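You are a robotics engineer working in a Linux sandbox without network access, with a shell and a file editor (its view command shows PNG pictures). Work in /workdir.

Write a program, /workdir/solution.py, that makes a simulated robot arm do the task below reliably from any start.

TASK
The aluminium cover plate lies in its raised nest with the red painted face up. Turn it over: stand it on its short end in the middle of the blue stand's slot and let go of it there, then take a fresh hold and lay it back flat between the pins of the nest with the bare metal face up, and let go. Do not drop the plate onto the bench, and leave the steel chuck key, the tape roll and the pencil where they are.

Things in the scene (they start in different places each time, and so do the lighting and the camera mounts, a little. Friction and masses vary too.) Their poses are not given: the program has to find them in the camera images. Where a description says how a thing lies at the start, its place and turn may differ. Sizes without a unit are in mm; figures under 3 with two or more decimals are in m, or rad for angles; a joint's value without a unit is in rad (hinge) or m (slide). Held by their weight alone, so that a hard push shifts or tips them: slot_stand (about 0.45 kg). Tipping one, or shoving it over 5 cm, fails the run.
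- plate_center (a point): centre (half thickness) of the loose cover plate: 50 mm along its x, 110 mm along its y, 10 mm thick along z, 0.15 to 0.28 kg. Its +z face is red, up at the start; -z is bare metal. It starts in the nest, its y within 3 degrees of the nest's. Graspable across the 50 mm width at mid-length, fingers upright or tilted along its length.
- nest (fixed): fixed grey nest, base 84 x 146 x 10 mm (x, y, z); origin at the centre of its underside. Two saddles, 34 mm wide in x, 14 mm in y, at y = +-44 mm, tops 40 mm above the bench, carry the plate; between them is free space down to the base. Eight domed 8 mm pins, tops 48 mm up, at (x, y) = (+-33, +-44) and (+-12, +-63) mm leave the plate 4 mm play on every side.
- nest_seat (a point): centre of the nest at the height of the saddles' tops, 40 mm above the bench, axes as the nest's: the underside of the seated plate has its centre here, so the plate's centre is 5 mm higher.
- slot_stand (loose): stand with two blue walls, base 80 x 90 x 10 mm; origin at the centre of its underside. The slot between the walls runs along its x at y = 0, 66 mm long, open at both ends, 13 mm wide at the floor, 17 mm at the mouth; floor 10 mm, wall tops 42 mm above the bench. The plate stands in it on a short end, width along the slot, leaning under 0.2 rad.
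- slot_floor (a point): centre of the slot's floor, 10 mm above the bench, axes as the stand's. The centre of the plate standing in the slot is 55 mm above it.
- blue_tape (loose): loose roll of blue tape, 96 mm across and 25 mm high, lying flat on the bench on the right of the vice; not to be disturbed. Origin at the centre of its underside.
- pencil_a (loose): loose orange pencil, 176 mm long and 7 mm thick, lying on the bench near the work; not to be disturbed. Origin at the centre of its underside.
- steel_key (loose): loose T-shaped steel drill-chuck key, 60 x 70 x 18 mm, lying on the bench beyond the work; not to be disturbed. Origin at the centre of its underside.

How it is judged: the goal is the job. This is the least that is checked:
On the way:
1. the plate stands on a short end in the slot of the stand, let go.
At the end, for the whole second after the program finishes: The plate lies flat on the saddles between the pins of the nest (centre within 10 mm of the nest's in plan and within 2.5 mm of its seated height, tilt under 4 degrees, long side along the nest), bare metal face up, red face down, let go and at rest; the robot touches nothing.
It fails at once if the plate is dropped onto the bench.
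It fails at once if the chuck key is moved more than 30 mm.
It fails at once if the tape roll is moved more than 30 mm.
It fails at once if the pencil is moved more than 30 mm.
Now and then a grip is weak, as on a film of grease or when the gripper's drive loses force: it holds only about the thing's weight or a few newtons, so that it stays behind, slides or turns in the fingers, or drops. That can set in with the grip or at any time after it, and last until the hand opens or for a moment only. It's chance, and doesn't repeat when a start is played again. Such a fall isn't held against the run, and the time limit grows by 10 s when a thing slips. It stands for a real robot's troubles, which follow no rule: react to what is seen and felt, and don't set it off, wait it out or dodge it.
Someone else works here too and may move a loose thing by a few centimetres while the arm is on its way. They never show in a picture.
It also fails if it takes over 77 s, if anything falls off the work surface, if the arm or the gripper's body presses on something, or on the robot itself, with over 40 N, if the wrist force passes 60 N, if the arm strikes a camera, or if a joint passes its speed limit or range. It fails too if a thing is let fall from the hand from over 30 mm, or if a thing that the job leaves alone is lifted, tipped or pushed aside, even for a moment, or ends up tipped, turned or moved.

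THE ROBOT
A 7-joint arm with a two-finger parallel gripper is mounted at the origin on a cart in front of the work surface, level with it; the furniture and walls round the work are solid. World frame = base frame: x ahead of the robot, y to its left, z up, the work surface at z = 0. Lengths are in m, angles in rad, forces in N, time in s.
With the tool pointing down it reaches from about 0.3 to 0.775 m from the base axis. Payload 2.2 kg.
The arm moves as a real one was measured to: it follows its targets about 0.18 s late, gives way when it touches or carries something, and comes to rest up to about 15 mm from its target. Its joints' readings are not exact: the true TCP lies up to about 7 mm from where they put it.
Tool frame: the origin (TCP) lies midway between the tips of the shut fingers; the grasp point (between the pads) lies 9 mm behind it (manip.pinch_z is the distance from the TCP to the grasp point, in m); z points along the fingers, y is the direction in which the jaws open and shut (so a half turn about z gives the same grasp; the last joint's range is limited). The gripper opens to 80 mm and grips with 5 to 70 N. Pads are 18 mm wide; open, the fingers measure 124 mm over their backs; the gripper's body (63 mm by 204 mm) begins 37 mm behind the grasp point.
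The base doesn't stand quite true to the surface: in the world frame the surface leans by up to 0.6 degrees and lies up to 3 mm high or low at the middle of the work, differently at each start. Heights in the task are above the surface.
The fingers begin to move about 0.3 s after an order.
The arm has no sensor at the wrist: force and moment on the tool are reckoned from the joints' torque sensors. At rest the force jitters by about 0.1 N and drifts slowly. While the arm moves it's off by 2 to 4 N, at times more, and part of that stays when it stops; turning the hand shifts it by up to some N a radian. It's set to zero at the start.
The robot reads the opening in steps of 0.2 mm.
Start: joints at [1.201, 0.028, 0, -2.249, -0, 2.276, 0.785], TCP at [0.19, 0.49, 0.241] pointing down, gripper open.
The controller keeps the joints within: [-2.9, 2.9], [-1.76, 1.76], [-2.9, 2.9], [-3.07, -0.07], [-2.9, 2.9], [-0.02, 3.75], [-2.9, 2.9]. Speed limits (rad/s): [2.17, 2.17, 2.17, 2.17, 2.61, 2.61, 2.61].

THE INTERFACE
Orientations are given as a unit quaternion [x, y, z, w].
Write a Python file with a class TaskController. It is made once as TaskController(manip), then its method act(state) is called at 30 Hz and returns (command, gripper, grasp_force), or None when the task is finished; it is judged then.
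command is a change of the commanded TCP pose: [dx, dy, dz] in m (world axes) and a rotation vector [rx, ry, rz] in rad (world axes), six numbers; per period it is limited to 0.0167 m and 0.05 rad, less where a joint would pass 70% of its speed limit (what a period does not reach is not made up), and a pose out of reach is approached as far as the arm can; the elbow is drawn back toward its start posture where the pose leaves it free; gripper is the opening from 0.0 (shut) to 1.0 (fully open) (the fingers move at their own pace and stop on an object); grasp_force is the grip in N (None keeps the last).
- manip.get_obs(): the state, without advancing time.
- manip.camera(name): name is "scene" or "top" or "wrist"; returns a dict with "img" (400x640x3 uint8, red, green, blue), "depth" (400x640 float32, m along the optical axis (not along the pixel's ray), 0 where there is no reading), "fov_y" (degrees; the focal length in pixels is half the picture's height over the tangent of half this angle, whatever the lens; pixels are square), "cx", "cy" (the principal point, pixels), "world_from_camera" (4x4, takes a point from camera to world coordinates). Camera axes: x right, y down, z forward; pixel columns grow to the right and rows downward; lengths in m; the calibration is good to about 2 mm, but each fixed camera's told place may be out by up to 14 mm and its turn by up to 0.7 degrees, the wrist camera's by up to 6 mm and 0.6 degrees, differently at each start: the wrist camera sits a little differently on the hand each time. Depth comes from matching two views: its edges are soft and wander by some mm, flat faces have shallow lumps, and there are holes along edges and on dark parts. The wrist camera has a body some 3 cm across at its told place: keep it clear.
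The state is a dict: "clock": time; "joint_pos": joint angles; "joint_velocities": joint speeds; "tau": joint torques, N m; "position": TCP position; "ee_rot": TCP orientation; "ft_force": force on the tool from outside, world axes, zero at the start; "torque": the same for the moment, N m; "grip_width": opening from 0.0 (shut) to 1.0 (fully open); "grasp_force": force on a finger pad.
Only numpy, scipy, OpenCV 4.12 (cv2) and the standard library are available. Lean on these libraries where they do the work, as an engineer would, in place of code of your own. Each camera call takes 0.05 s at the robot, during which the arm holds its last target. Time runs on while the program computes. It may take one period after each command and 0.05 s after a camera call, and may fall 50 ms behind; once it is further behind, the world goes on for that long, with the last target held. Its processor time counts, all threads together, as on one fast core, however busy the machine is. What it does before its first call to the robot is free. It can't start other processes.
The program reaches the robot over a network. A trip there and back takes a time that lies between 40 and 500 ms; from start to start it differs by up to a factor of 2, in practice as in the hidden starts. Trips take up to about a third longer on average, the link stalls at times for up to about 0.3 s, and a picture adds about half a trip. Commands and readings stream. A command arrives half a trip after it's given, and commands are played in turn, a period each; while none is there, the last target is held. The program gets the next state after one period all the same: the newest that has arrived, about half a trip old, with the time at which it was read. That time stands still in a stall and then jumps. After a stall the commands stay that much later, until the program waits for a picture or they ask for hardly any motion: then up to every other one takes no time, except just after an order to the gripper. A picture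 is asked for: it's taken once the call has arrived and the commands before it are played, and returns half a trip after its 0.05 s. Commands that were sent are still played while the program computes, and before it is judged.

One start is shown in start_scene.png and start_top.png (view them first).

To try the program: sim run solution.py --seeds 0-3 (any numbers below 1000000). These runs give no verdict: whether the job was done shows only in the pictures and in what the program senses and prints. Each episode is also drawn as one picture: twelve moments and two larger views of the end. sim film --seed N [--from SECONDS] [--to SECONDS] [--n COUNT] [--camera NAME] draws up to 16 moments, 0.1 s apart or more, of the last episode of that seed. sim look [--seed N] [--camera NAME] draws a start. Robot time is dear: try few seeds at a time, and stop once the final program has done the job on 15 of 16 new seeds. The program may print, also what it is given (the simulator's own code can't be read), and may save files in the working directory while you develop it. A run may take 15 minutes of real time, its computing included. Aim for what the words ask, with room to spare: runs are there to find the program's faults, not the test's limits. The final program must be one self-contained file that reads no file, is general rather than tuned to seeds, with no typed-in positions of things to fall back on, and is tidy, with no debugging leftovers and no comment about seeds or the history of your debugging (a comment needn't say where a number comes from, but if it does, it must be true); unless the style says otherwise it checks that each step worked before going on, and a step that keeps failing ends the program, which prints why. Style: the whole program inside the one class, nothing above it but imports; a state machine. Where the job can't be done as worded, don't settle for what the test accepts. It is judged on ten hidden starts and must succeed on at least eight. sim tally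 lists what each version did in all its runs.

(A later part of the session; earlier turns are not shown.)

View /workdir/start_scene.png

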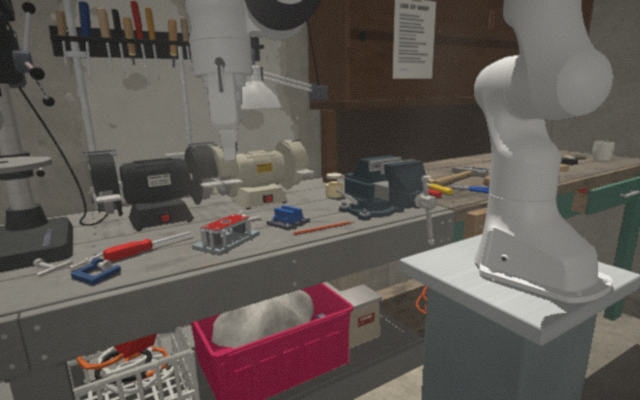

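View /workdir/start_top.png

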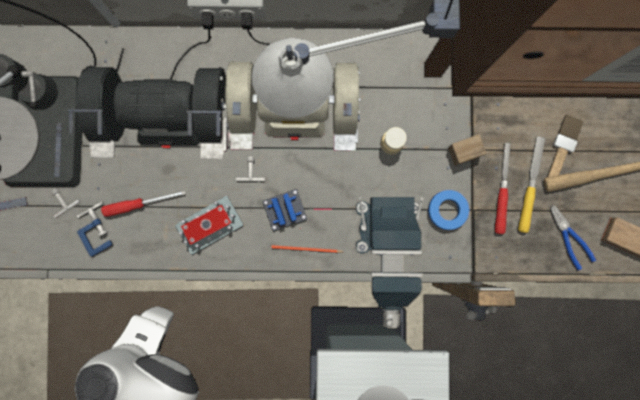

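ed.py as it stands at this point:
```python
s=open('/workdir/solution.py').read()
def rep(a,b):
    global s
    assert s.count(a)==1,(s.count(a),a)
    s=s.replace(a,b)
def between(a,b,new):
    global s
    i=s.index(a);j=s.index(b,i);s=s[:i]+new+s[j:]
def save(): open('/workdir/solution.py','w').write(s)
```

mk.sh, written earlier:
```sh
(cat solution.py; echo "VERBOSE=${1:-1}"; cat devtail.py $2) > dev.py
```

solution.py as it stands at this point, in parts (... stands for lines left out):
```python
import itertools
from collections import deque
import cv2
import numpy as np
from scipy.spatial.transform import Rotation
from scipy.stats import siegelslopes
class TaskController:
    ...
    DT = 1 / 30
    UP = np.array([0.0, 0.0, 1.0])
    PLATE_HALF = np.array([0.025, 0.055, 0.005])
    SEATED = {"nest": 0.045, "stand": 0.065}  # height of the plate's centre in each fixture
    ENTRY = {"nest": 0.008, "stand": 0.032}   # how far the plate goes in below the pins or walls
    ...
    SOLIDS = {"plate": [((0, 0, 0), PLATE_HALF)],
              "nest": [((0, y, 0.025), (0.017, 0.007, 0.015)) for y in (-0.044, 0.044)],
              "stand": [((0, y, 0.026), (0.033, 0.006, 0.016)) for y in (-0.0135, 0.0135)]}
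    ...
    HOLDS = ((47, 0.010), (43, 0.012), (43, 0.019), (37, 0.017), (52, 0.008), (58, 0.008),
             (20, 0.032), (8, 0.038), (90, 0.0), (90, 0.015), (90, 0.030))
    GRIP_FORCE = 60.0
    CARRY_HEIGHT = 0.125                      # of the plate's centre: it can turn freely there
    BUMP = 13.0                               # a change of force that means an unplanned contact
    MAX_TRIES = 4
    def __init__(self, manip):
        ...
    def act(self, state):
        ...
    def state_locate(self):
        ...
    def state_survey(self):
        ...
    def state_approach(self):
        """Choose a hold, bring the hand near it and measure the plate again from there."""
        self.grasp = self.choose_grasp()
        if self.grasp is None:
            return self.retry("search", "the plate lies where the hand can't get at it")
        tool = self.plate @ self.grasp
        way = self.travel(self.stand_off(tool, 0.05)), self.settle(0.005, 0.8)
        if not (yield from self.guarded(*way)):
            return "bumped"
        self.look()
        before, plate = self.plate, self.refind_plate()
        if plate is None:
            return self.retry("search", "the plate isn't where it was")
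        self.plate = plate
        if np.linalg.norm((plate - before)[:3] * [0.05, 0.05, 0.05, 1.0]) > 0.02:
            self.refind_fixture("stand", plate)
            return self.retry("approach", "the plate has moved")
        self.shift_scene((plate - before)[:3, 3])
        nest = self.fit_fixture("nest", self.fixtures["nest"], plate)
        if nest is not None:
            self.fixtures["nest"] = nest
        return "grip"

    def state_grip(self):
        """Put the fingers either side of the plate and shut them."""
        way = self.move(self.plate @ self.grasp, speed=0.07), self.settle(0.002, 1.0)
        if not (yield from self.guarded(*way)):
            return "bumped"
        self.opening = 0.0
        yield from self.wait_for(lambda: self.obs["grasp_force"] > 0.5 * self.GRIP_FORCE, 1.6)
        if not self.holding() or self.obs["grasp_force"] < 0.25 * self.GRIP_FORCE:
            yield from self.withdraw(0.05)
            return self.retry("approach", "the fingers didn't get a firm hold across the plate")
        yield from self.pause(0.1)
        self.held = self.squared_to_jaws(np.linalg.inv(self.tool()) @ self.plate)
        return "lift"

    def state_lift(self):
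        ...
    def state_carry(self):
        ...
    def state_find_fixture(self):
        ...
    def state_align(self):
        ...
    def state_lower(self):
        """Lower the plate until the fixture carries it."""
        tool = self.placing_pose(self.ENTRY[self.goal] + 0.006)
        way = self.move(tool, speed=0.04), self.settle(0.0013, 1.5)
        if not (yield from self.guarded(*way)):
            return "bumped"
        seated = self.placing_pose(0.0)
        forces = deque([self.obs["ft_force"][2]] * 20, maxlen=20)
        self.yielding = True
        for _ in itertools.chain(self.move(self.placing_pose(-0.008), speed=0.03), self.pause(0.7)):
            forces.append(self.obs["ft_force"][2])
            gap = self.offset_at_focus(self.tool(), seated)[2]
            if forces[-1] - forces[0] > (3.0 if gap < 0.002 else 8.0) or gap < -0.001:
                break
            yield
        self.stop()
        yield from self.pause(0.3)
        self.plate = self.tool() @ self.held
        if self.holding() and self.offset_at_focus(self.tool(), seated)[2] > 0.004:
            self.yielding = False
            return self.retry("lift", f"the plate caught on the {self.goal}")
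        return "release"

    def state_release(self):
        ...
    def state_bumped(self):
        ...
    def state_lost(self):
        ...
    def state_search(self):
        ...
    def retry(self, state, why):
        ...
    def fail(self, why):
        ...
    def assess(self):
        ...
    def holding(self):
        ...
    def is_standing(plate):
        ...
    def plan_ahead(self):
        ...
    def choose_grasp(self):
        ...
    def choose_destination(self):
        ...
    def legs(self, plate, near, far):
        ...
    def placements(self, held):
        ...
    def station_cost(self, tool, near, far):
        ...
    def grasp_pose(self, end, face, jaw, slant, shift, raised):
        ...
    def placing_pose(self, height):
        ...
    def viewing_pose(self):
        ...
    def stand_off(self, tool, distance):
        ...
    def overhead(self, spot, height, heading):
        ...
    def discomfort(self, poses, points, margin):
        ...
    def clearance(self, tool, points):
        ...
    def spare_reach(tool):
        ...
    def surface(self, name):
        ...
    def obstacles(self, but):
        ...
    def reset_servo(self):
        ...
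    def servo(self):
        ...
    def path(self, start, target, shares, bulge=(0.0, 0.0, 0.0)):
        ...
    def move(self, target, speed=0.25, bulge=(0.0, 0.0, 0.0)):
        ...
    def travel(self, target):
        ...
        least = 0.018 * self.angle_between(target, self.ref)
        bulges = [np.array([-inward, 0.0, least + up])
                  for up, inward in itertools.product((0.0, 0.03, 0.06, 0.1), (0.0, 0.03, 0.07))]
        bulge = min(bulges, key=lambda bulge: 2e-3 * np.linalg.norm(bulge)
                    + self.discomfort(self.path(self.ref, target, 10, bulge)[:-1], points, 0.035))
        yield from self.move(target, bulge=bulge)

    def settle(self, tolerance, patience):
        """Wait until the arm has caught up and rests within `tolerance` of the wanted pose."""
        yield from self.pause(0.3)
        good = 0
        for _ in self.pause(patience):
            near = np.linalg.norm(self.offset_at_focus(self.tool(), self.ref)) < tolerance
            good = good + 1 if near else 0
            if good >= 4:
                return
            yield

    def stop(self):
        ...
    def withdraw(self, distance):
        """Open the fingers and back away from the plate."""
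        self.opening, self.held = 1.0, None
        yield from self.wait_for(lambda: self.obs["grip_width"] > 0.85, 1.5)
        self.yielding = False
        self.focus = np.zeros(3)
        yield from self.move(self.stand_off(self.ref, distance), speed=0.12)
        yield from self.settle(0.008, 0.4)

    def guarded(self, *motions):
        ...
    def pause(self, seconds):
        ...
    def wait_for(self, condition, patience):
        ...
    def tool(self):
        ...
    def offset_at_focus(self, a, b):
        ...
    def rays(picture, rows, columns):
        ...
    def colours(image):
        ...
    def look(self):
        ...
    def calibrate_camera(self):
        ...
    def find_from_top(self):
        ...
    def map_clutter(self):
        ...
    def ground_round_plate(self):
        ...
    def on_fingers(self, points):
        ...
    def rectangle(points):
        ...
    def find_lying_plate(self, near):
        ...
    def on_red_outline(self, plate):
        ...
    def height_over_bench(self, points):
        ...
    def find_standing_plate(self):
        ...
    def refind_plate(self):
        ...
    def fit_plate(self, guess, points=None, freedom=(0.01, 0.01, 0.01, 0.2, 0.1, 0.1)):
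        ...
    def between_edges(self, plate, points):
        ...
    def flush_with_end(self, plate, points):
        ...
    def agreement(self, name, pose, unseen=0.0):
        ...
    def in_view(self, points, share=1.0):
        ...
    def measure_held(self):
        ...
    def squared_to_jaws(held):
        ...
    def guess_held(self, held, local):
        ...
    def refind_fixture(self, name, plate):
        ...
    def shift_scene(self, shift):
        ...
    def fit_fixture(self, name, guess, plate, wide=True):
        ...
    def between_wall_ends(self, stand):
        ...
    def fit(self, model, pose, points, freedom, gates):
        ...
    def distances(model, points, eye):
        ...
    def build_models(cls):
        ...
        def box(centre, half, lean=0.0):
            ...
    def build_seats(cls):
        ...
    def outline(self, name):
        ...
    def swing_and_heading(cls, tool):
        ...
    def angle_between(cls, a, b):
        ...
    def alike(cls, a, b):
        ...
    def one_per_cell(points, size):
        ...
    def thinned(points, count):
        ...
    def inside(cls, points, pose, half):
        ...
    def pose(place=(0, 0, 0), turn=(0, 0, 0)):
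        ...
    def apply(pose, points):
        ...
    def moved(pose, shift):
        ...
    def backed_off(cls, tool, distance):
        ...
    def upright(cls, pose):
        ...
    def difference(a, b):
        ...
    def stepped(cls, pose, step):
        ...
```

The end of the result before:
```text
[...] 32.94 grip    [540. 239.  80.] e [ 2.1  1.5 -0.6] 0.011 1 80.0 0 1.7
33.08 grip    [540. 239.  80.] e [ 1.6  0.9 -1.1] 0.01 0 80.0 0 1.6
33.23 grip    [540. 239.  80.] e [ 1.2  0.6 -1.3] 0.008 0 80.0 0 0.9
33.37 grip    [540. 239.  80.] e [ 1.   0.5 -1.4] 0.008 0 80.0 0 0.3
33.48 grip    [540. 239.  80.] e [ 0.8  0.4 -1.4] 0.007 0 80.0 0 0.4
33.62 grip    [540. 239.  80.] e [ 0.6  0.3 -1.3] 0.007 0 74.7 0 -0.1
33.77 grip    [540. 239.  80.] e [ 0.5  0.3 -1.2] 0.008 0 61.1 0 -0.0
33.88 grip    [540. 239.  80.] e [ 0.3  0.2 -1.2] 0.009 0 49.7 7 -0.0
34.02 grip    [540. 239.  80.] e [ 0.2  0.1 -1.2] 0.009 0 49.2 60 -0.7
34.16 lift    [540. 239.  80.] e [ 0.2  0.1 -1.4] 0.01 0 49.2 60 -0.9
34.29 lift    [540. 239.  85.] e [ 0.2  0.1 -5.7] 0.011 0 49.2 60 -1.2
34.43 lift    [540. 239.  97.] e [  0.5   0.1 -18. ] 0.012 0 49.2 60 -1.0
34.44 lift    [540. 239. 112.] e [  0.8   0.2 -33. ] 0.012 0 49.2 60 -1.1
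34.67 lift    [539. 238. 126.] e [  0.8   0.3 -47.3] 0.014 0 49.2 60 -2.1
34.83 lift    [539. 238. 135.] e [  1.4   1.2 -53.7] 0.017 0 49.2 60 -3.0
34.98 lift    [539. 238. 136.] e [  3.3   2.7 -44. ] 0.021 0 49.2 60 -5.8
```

```bash
cd /workdir && cat > e22.py <<'E'
from ed import *
rep('''    def settle(self, tolerance, patience):
        """Wait until the arm has caught up and rests within `tolerance` of the wanted pose."""''','''    def settle(self, tolerance, patience):
        """Wait until the arm rests within `tolerance` (one for all axes, or one each) of the wanted pose."""''')
rep("near = np.linalg.norm(self.offset_at_focus(self.tool(), self.ref)) < tolerance","near = np.linalg.norm(self.offset_at_focus(self.tool(), self.ref) / tolerance) < 1")
rep("self.settle(0.0013, 1.5)","self.settle([0.0013, 0.0013, 0.005], 1.5)")
rep("speed=0.07), self.settle(0.002, 1.0)","speed=0.07), self.settle(0.0035, 1.0)")
rep("self.settle(0.005, 0.8)","self.settle(0.007, 0.8)")
rep('''["grip_width"] > 0.85, 1.5)''','''["grip_width"] > 0.7, 1.5)''')
save()
E
python3 e22.py; sh mk.sh 0; sim run dev.py --seeds 302,304,305,306
```

```text
seed 302: ran (62.45 s, 0.78 s of it while the program computed)
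  peaks (forces smoothed over 0.04 s; joint_speed as a share of its limit): {'wrist_N': 8.06, 'joint_speed': 0.6}; upsets: ['slot_stand was moved 35 mm at 5.5 s']
  printed:
     9.5 grip>lift err [-3.1 -0.7 -0.1] [+54 clr 35]
     20.3 lower>release err [-0.6  0.  -0.3] [-35 clr 36] off [-0.6  0.   0.1] entry [-1.  -0.1] max [4.3 0.4]
    22.4 s: the plate stands in the slot
     22.4 release>approach err [ 4.7  1.7 -1.9] rel [ 1.2 -3.8 64.8] [89.2  0.   1.4]
     30.2 grip>lift err [ 1.3 -0.1  0.9] [-42' clr 26]
     41.4 lower>release err [-4.2 -2.4 -1.5] [+43 clr 27] off [-4.2 -2.4  0.8] entry [-0.1 -0.8] max [5.6 0.7]
    43.3 s: the plate stands in the slot
     43.3 release>approach err [ 4.1  4.2 -2.4] rel [ 0.8 -0.4 63.6] [ 89.8   0.  179. ]
     49.8 grip>lift err [2.1 0.1 1.2] [-51 clr 30]
     58.6 lower>release err [-0.7 -2.7  0.1] [+38 clr 62] off [-0.7 -2.7  0.2] entry [-0.7 -1.4] max [1.7 2.4]
    60.6 s: the plate lies in the nest, bare face up
     60.6 release>done err [1.1 2.2 1.6] rel [-1.1 -2.1 44.9] [ 180.    -0.2 -179.1]
    file r_396494
seed 304: ran (42.08 s, 0.46 s of it while the program computed)
  peaks (forces smoothed over 0.04 s; joint_speed as a share of its limit): {'wrist_N': 5.88, 'joint_speed': 0.67}
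  printed:
     9.6 grip>lift err [1.5 0.4 0.5] [-46 clr 48]
     20.3 lower>release err [-1.  -1.6 -0.8] [+43 clr 27] off [-1.1 -1.6  1.5] entry [0.7 1.5] max [1.6 1.5]
    22.4 s: the plate stands in the slot
     22.4 release>approach err [-0.3  1.9 -0.9] rel [ 0.1 -1.2 64.4] [-89.5   0.1   0.2]
     29.4 grip>lift err [ 0.5 -0.3  0.7] [-57 clr 44]
       weak 29.6 lift 35 N
     38.2 lower>release err [-1.7 -1.5 -0.4] [+31 clr 57] off [-1.7 -1.5 -0.4] entry [-0.7 -0.1] max [2.3 0.8]
    40.3 s: the plate lies in the nest, bare face up
     40.3 release>done err [ 3.5 -0.2  0.4] rel [-2.3 -1.  44.5] [-179.7   -0.3   -0.3]
    file r_385579
seed 305: ran (44.75 s, 0.62 s of it while the program computed)
  peaks (forces smoothed over 0.04 s; joint_speed as a share of its limit): {'wrist_N': 6.35, 'joint_speed': 0.56}; upsets: ['slot_stand was moved 32 mm at 4.9 s']
  printed:
     9.1 grip>lift err [ 1.6  0.1 -0.1] [-52 clr 45]
     21.4 lower>release err [-1.5 -1.5 -1.1] [+37 clr 15] off [-1.5 -1.5  1.2] entry [ 1.2 -0.1] max [2.4 0.9]
    23.3 s: the plate stands in the slot
     23.3 release>approach err [ 3.2  0.8 -0.4] rel [-1.6 -1.7 64.5] [-89.8   0.1  -0.2]
     29.5 grip>lift err [2.8 0.2 1. ] [-46 clr 26]
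     40.5 lower>release err [-0.8 -0.3 -0.4] [+43 clr 41] off [-0.9 -0.3  0. ] entry [-0.3  0.2] max [1.2 0.3]
    42.8 s: the plate lies in the nest, bare face up
     42.8 release>done err [ 1.2  2.4 -2. ] rel [ 0.3 -0.2 45.1] [179.9  -0.3  -0.5]
    file r_388139
seed 306: ran (43.77 s, 0.55 s of it while the program computed)
  peaks (forces smoothed over 0.04 s; joint_speed as a share of its limit): {'wrist_N': 5.79, 'joint_speed': 0.7}; upsets: ['slot_stand was moved 31 mm at 5.0 s']
  printed:
     9.2 grip>lift err [1.5 0.7 0.6] [-43 clr 43]
     20.0 lower>release err [-2.6 -1.7 -1.4] [+46 clr 80] off [-2.7 -1.7  1.1] entry [-0.3 -0.5] max [4.1 2.1]
    22.2 s: the plate stands in the slot
     22.2 release>approach err [ 3.3  1.7 -3.8] rel [ 3.  -1.5 63.1] [-89.9  -0.    0.4]
     28.8 grip>lift err [2.2 0.6 0.7] [-47 clr 45]
     39.8 lower>release err [-1.7 -2.2  7.3] [+42 clr 41] off [-1.5 -2.  -0.2] entry [-0.9 -0.3] max [2.4 1.1]
    42.0 s: the plate lies in the nest, bare face up
     42.0 release>done err [ 2.7  3.2 -4. ] rel [-2.  -1.4 44.6] [-179.7   -0.2   -0.9]
    file r_406711
seed 302 drawn, picture: /workdir/pics/film_37_302.png
seed 304 drawn, picture: /workdir/pics/film_37_304.png
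seed 305 drawn, picture: /workdir/pics/film_37_305.png
seed 306 drawn, picture: /workdir/pics/film_37_306.png
4 run
```

```bash
cd /workdir && cat inj.py; cat > inj2.py <<'E'

B2=TaskController
class TaskController(B2):
    def act(s,st):
        r=super().act(st)
        if r is None: return r
        if not hasattr(s,'n'): s.n=0;s.used=False;s.on=False;s.mode=round(s.pics[1]['c']['world_from_camera'][0,3]*1e6)%2;print('mode',s.mode)
        if s.state=='carry' and s.has_stood==bool(s.mode) and not s.used:
            s.n+=1
            if s.n>15: s.on=s.used=True;print('INJECT',st['clock'])
        if r[1]>0.5: s.on=False
        return (r[0],r[1],5.0) if s.on else r
E
sh mk.sh 1 inj2.py; sim run dev.py --seeds 303,304
```

```text
Dev=TaskController
class TaskController(Dev):
    def act(s,st):
        r=super().act(st)
        if s.state=='carry' and not hasattr(s,'t0'): s.t0=st['clock']
        if r and hasattr(s,'t0') and .9<st['clock']-s.t0<1.6: return r[0],0.72,5.
        return r
seed 303: ran (40.33 s, 0.44 s of it while the program computed)
  peaks (forces smoothed over 0.04 s; joint_speed as a share of its limit): {'wrist_N': 5.55, 'joint_speed': 0.57}
  printed:
     0.0 None>survey err [-0.1  0.  -0. ] 
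    mode 1
     2.9 survey>approach err [-3.2 -3.7 -1.8] plate [463.4 477.1  42.3] [-0.6 -0.6 13.7]
     5.8 approach>grip err [-3.1 -2.9  0.4] plate [455.3 478.4  43.3] [-0.6 -0.3 14.1]
     8.6 grip>lift err [1.8 0.5 0.6] [-42 clr 38]
     9.9 lift>carry err [ 10.6   8.9 -13.3] 
     12.9 carry>align err [-7.2  3.1 -0.9] held [ 8.1  0.  -1.7] [136.8  -0.   90. ] fix [463.9 245.5  -0.4] [ 0.  -1.  27.7]
     15.4 align>lower err [-2.3 -1.4  0.2] held [ 8.   0.  -1.8] [136.8  -0.   90. ] fix [462.1 244.9  -0.5] [ 0.  -1.  27.7]
     18.6 lower>release err [2.1 0.3 0.2] [+47 clr 97] off [2.1 0.3 1.5] entry [-1.6  0.1] max [2.7 0.7]
    20.6 s: the plate stands in the slot
     20.6 release>approach err [ 3.8  1.3 -2.3] rel [ 3.9 -0.7 64.5] [-90.2  -0.1  -0.4]
     24.1 approach>grip err [-4.  -0.1 -1.3] plate [461.8 238.   62.7] [-91.   -0.2  27.1]
     27.3 grip>lift err [ 0.6  0.2 -0.6] [-46 clr 69]
     28.4 lift>carry err [ 4.9  1.2 -8.1] 
    INJECT 29.1833
       weak 29.4 carry 5 N
     31.2 carry>align err [-0.7 -5.5 -4.8] held [-5.9  0.  -2.2] [43.1 -0.  90. ] fix [460.5 483.2   1.1] [ 0.  -1.6 12.8]
     33.1 align>lower err [ 0.6 -1.3  0. ] held [-5.8  0.  -2.2] [43.1 -0.  90. ] fix [459.5 483.4   1.6] [ 0.  -1.6 12.8]
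     36.4 lower>release err [-0.2 -0.4  0.3] [+43 clr 32] off [-0.2 -0.4  0.7] entry [-0.2 -0. ] max [1.2 0.9]
    38.6 s: the plate lies in the nest, bare face up
     38.6 release>done err [ 0.4  1.3 -1.7] rel [-0.   0.3 45.4] [179.9   0.1  -0.9]
    file r_407697
seed 304: ran (41.36 s, 0.38 s of it while the program computed)
  peaks (forces smoothed over 0.04 s; joint_speed as a share of its limit): {'wrist_N': 4.27, 'joint_speed': 0.67}
  printed:
     0.0 None>survey err [-0.  0. -0.] 
    mode 1
     3.0 survey>approach err [-6.5 -6.2 -1.9] plate [472.2 321.1  51.4] [-0.1 -1.6 20.9]
     6.3 approach>grip err [-5.4  1.6  3.2] plate [462.7 318.   46. ] [-0.7  0.1 21.1]
     9.5 grip>lift err [1.7 0.4 0.5] [-46 clr 48]
     10.7 lift>carry err [ 13.6   7.5 -32. ] 
     13.6 carry>align err [-4.1 -1.9 -5.7] held [8.8 0.  0.7] [133.   0.  90.] fix [461.5 485.7   7.1] [ 0.3 -1.7  5.9]
     15.7 align>lower err [ 1.7 -0.4 -0. ] held [ 9.1 -0.   0.9] [133.   0.  90.] fix [461.1 485.5   6.8] [ 0.3 -1.7  5.9]
     19.7 lower>release err [ 0.2 -0.5 -0.1] [+43 clr 27] off [ 0.1 -0.5  1.2] entry [0.3 0.9] max [2.1 1.7]
    21.8 s: the plate stands in the slot
     21.8 release>approach err [-0.2  1.9 -0.4] rel [ 1.3  0.1 64.8] [-89.3   0.3   0.9]
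     25.8 approach>grip err [-8.  -5.2  1.9] plate [455.4 480.6  67.1] [-90.6  -0.1   6. ]
     28.9 grip>lift err [ 0.6 -0.   0.7] [-57 clr 42]
     29.9 lift>carry err [ 11.5   9.7 -12.7] 
    INJECT 30.775
       weak 31.0 carry 5 N
     33.0 carry>align err [-7.  -1.6 -0.8] held [-6.1 -0.  -3.3] [32.3  0.  90. ] fix [468.6 327.1   5.6] [ 0.1 -1.4 22.1]
     34.9 align>lower err [-1.8  0.5  1. ] held [-6.1  0.  -3.3] [32.4  0.  90. ] fix [466.9 326.9   4.8] [ 0.1 -1.4 22.1]
     37.6 lower>release err [-1.8 -1.6 -1.1] [+32 clr 56] off [-1.8 -1.6 -0.7] entry [-0.8 -0.1] max [2.5 0.8]
    39.6 s: the plate lies in the nest, bare face up
     39.6 release>done err [ 3.7 -0.3  0.6] rel [-2.2 -1.2 44.6] [-179.9   -0.3   -1. ]
    file r_385579
seed 303 drawn, picture: /workdir/pics/film_39_303.png
seed 304 drawn, picture: /workdir/pics/film_39_304.png
2 run
```

```bash
cd /workdir && cat > inj3.py <<'E'

B2=TaskController
class TaskController(B2):
    def act(s,st):
        r=super().act(st)
        if r is None: return r
        if not hasattr(s,'n'): s.n=0;s.k=0;s.mode=round(s.pics[1]['c']['world_from_camera'][0,3]*1e6)!=407697;print('mode',s.mode)
        if s.state=='carry' and s.has_stood==bool(s.mode): s.n+=1
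        if s.n>(14 if s.mode else 17) and s.k<22: s.k+=1;return r[0],0.72,5.
        return r
E
sh mk.sh 1 inj3.py; sim run dev.py --seeds 303,306
```

```text
seed 303: ran (19.17 s, 0.67 s of it while the program computed)
  peaks (forces smoothed over 0.04 s; joint_speed as a share of its limit): {'wrist_N': 2.97, 'joint_speed': 0.57}
  printed:
     0.0 None>survey err [-0.1  0.  -0. ] 
    mode False
     2.9 survey>approach err [-3.2 -3.7 -1.8] plate [463.4 477.1  42.3] [-0.6 -0.6 13.7]
     5.8 approach>grip err [-3.1 -3.   0.4] plate [455.6 477.4  43.3] [-0.6 -0.3 14. ]
     8.6 grip>lift err [1.8 0.6 0.6] [-42 clr 38]
     9.9 lift>carry err [ 10.5   8.7 -13.2] 
       weak 10.9 carry 5 N
     11.3 carry>lost err [ 4.7 57.2 -0.5] held None fix [457.4 236.   -0.1] [-0.8 -0.5 27.1]
    11.7 s: the plate has slipped out of the fingers; going on with 'search'
     11.7 lost>search err [1.3 8.8 0.3] 
    13.7 s: the plate needs another hold; going on with 'approach'
    13.7 s: the plate lies where the hand can't get at it; going on with 'search'
    15.5 s: the plate needs another hold; going on with 'approach'
    15.5 s: the plate lies where the hand can't get at it; going on with 'search'
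    16.5 s: the plate needs another hold; going on with 'approach'
    16.5 s: the plate lies where the hand can't get at it; going on with 'search'
    17.5 s: giving up: the plate needs another hold, 4 times over
     17.5 search>failed err [ 1.   2.9 -0.3] plate [414.6 315.5   4.6] [  0.7  -0.6 -41.1]
    file r_407697
seed 306: ran (49.52 s, 0.81 s of it while the program computed)
  peaks (forces smoothed over 0.04 s; joint_speed as a share of its limit): {'wrist_N': 5.45, 'joint_speed': 0.7}; upsets: ['slot_stand was moved 31 mm at 5.0 s']
  printed:
     0.0 None>survey err [-0.  0. -0.] 
    mode True
     3.0 survey>approach err [-6.7 -4.9 -0.3] plate [448.6 470.5  54.6] [ 0.  -1.6 27.2]
     6.1 approach>grip err [-2.6 -2.8  0. ] plate [440.8 468.2  50.8] [-0.4 -0.7 27.3]
     9.2 grip>lift err [1.5 0.6 0.7] [-43 clr 43]
     10.3 lift>carry err [ 12.1  11.  -19.3] 
     13.5 carry>align err [-6.9  1.6 -2.1] held [ 8.5 -0.  -0.9] [137.   0.  90.] fix [462.1 231.7   6.1] [ 0.7 -1.8  6.9]
     16.5 align>lower err [0.7 1.  4. ] held [ 8.2 -0.  -1.2] [137.   0.  90.] fix [459.5 232.1   5.7] [ 0.7 -1.8  6.9]
     20.1 lower>release err [-2.4 -1.7 -0.4] [+46 clr 80] off [-2.5 -1.7  1.8] entry [-0.4 -0.5] max [4.1 2.1]
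    22.2 s: the plate stands in the slot
     22.2 release>approach err [ 3.2  2.  -3.6] rel [ 3.3 -1.5 62.9] [-89.9  -0.2   0.4]
     25.9 approach>grip err [-5.  -0.3  1.1] plate [456.  224.3  67.8] [-90.4  -0.8   6.4]
     28.8 grip>lift err [2.2 0.6 0.8] [-47 clr 45]
     29.9 lift>carry err [ 13.7   3.8 -16.5] 
       weak 30.8 carry 5 N
     31.2 carry>lost err [ 10.1 -54.7 -10. ] held None fix [434.6 464.1   5.1] [-0.3 -0.6 27.4]
    31.6 s: the plate has slipped out of the fingers; going on with 'search'
     31.6 lost>search err [ -8.7 -11.2   0.4] 
    33.3 s: the plate needs another hold; going on with 'approach'
     33.3 search>approach err [-3.9 -8.  -1.2] plate [458.7 356.9  20. ] [ 5.7 -2.8 38.6]
     35.7 approach>grip err [ 0.  -0.2 -2. ] plate [454.2 360.   18.6] [ 6.3 -3.  39.7]
     38.5 grip>lift err [1.8 1.6 1.7] [+32 clr 85]
     40.0 lift>carry err [  3.5   2.2 -13.4] 
    43.2 s: the stand isn't where it was; going on with 'find_fixture'
     43.2 carry>find_fixture err [-8.6  1.1  1.5] held [ 0.6 -0.   7. ] [-142.   -0.   90.] fix [455.3 234.1   6. ] [ 0.7 -1.3  5.6]
    45.3 s: the stand can't be found; going on with 'find_fixture'
    46.1 s: the stand can't be found; going on with 'find_fixture'
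    47.0 s: the stand can't be found; going on with 'find_fixture'
    47.8 s: giving up: the stand can't be found, 4 times over
     47.8 find_fixture>failed err [ 1.2  0.4 -0.6] 
    file r_406711
seed 303 drawn, picture: /workdir/pics/film_41_303.png
seed 306 drawn, picture: /workdir/pics/film_41_306.png
2 run
```

View /workdir/pics/film_41_303.png

View /workdir/pics/film_41_306.png

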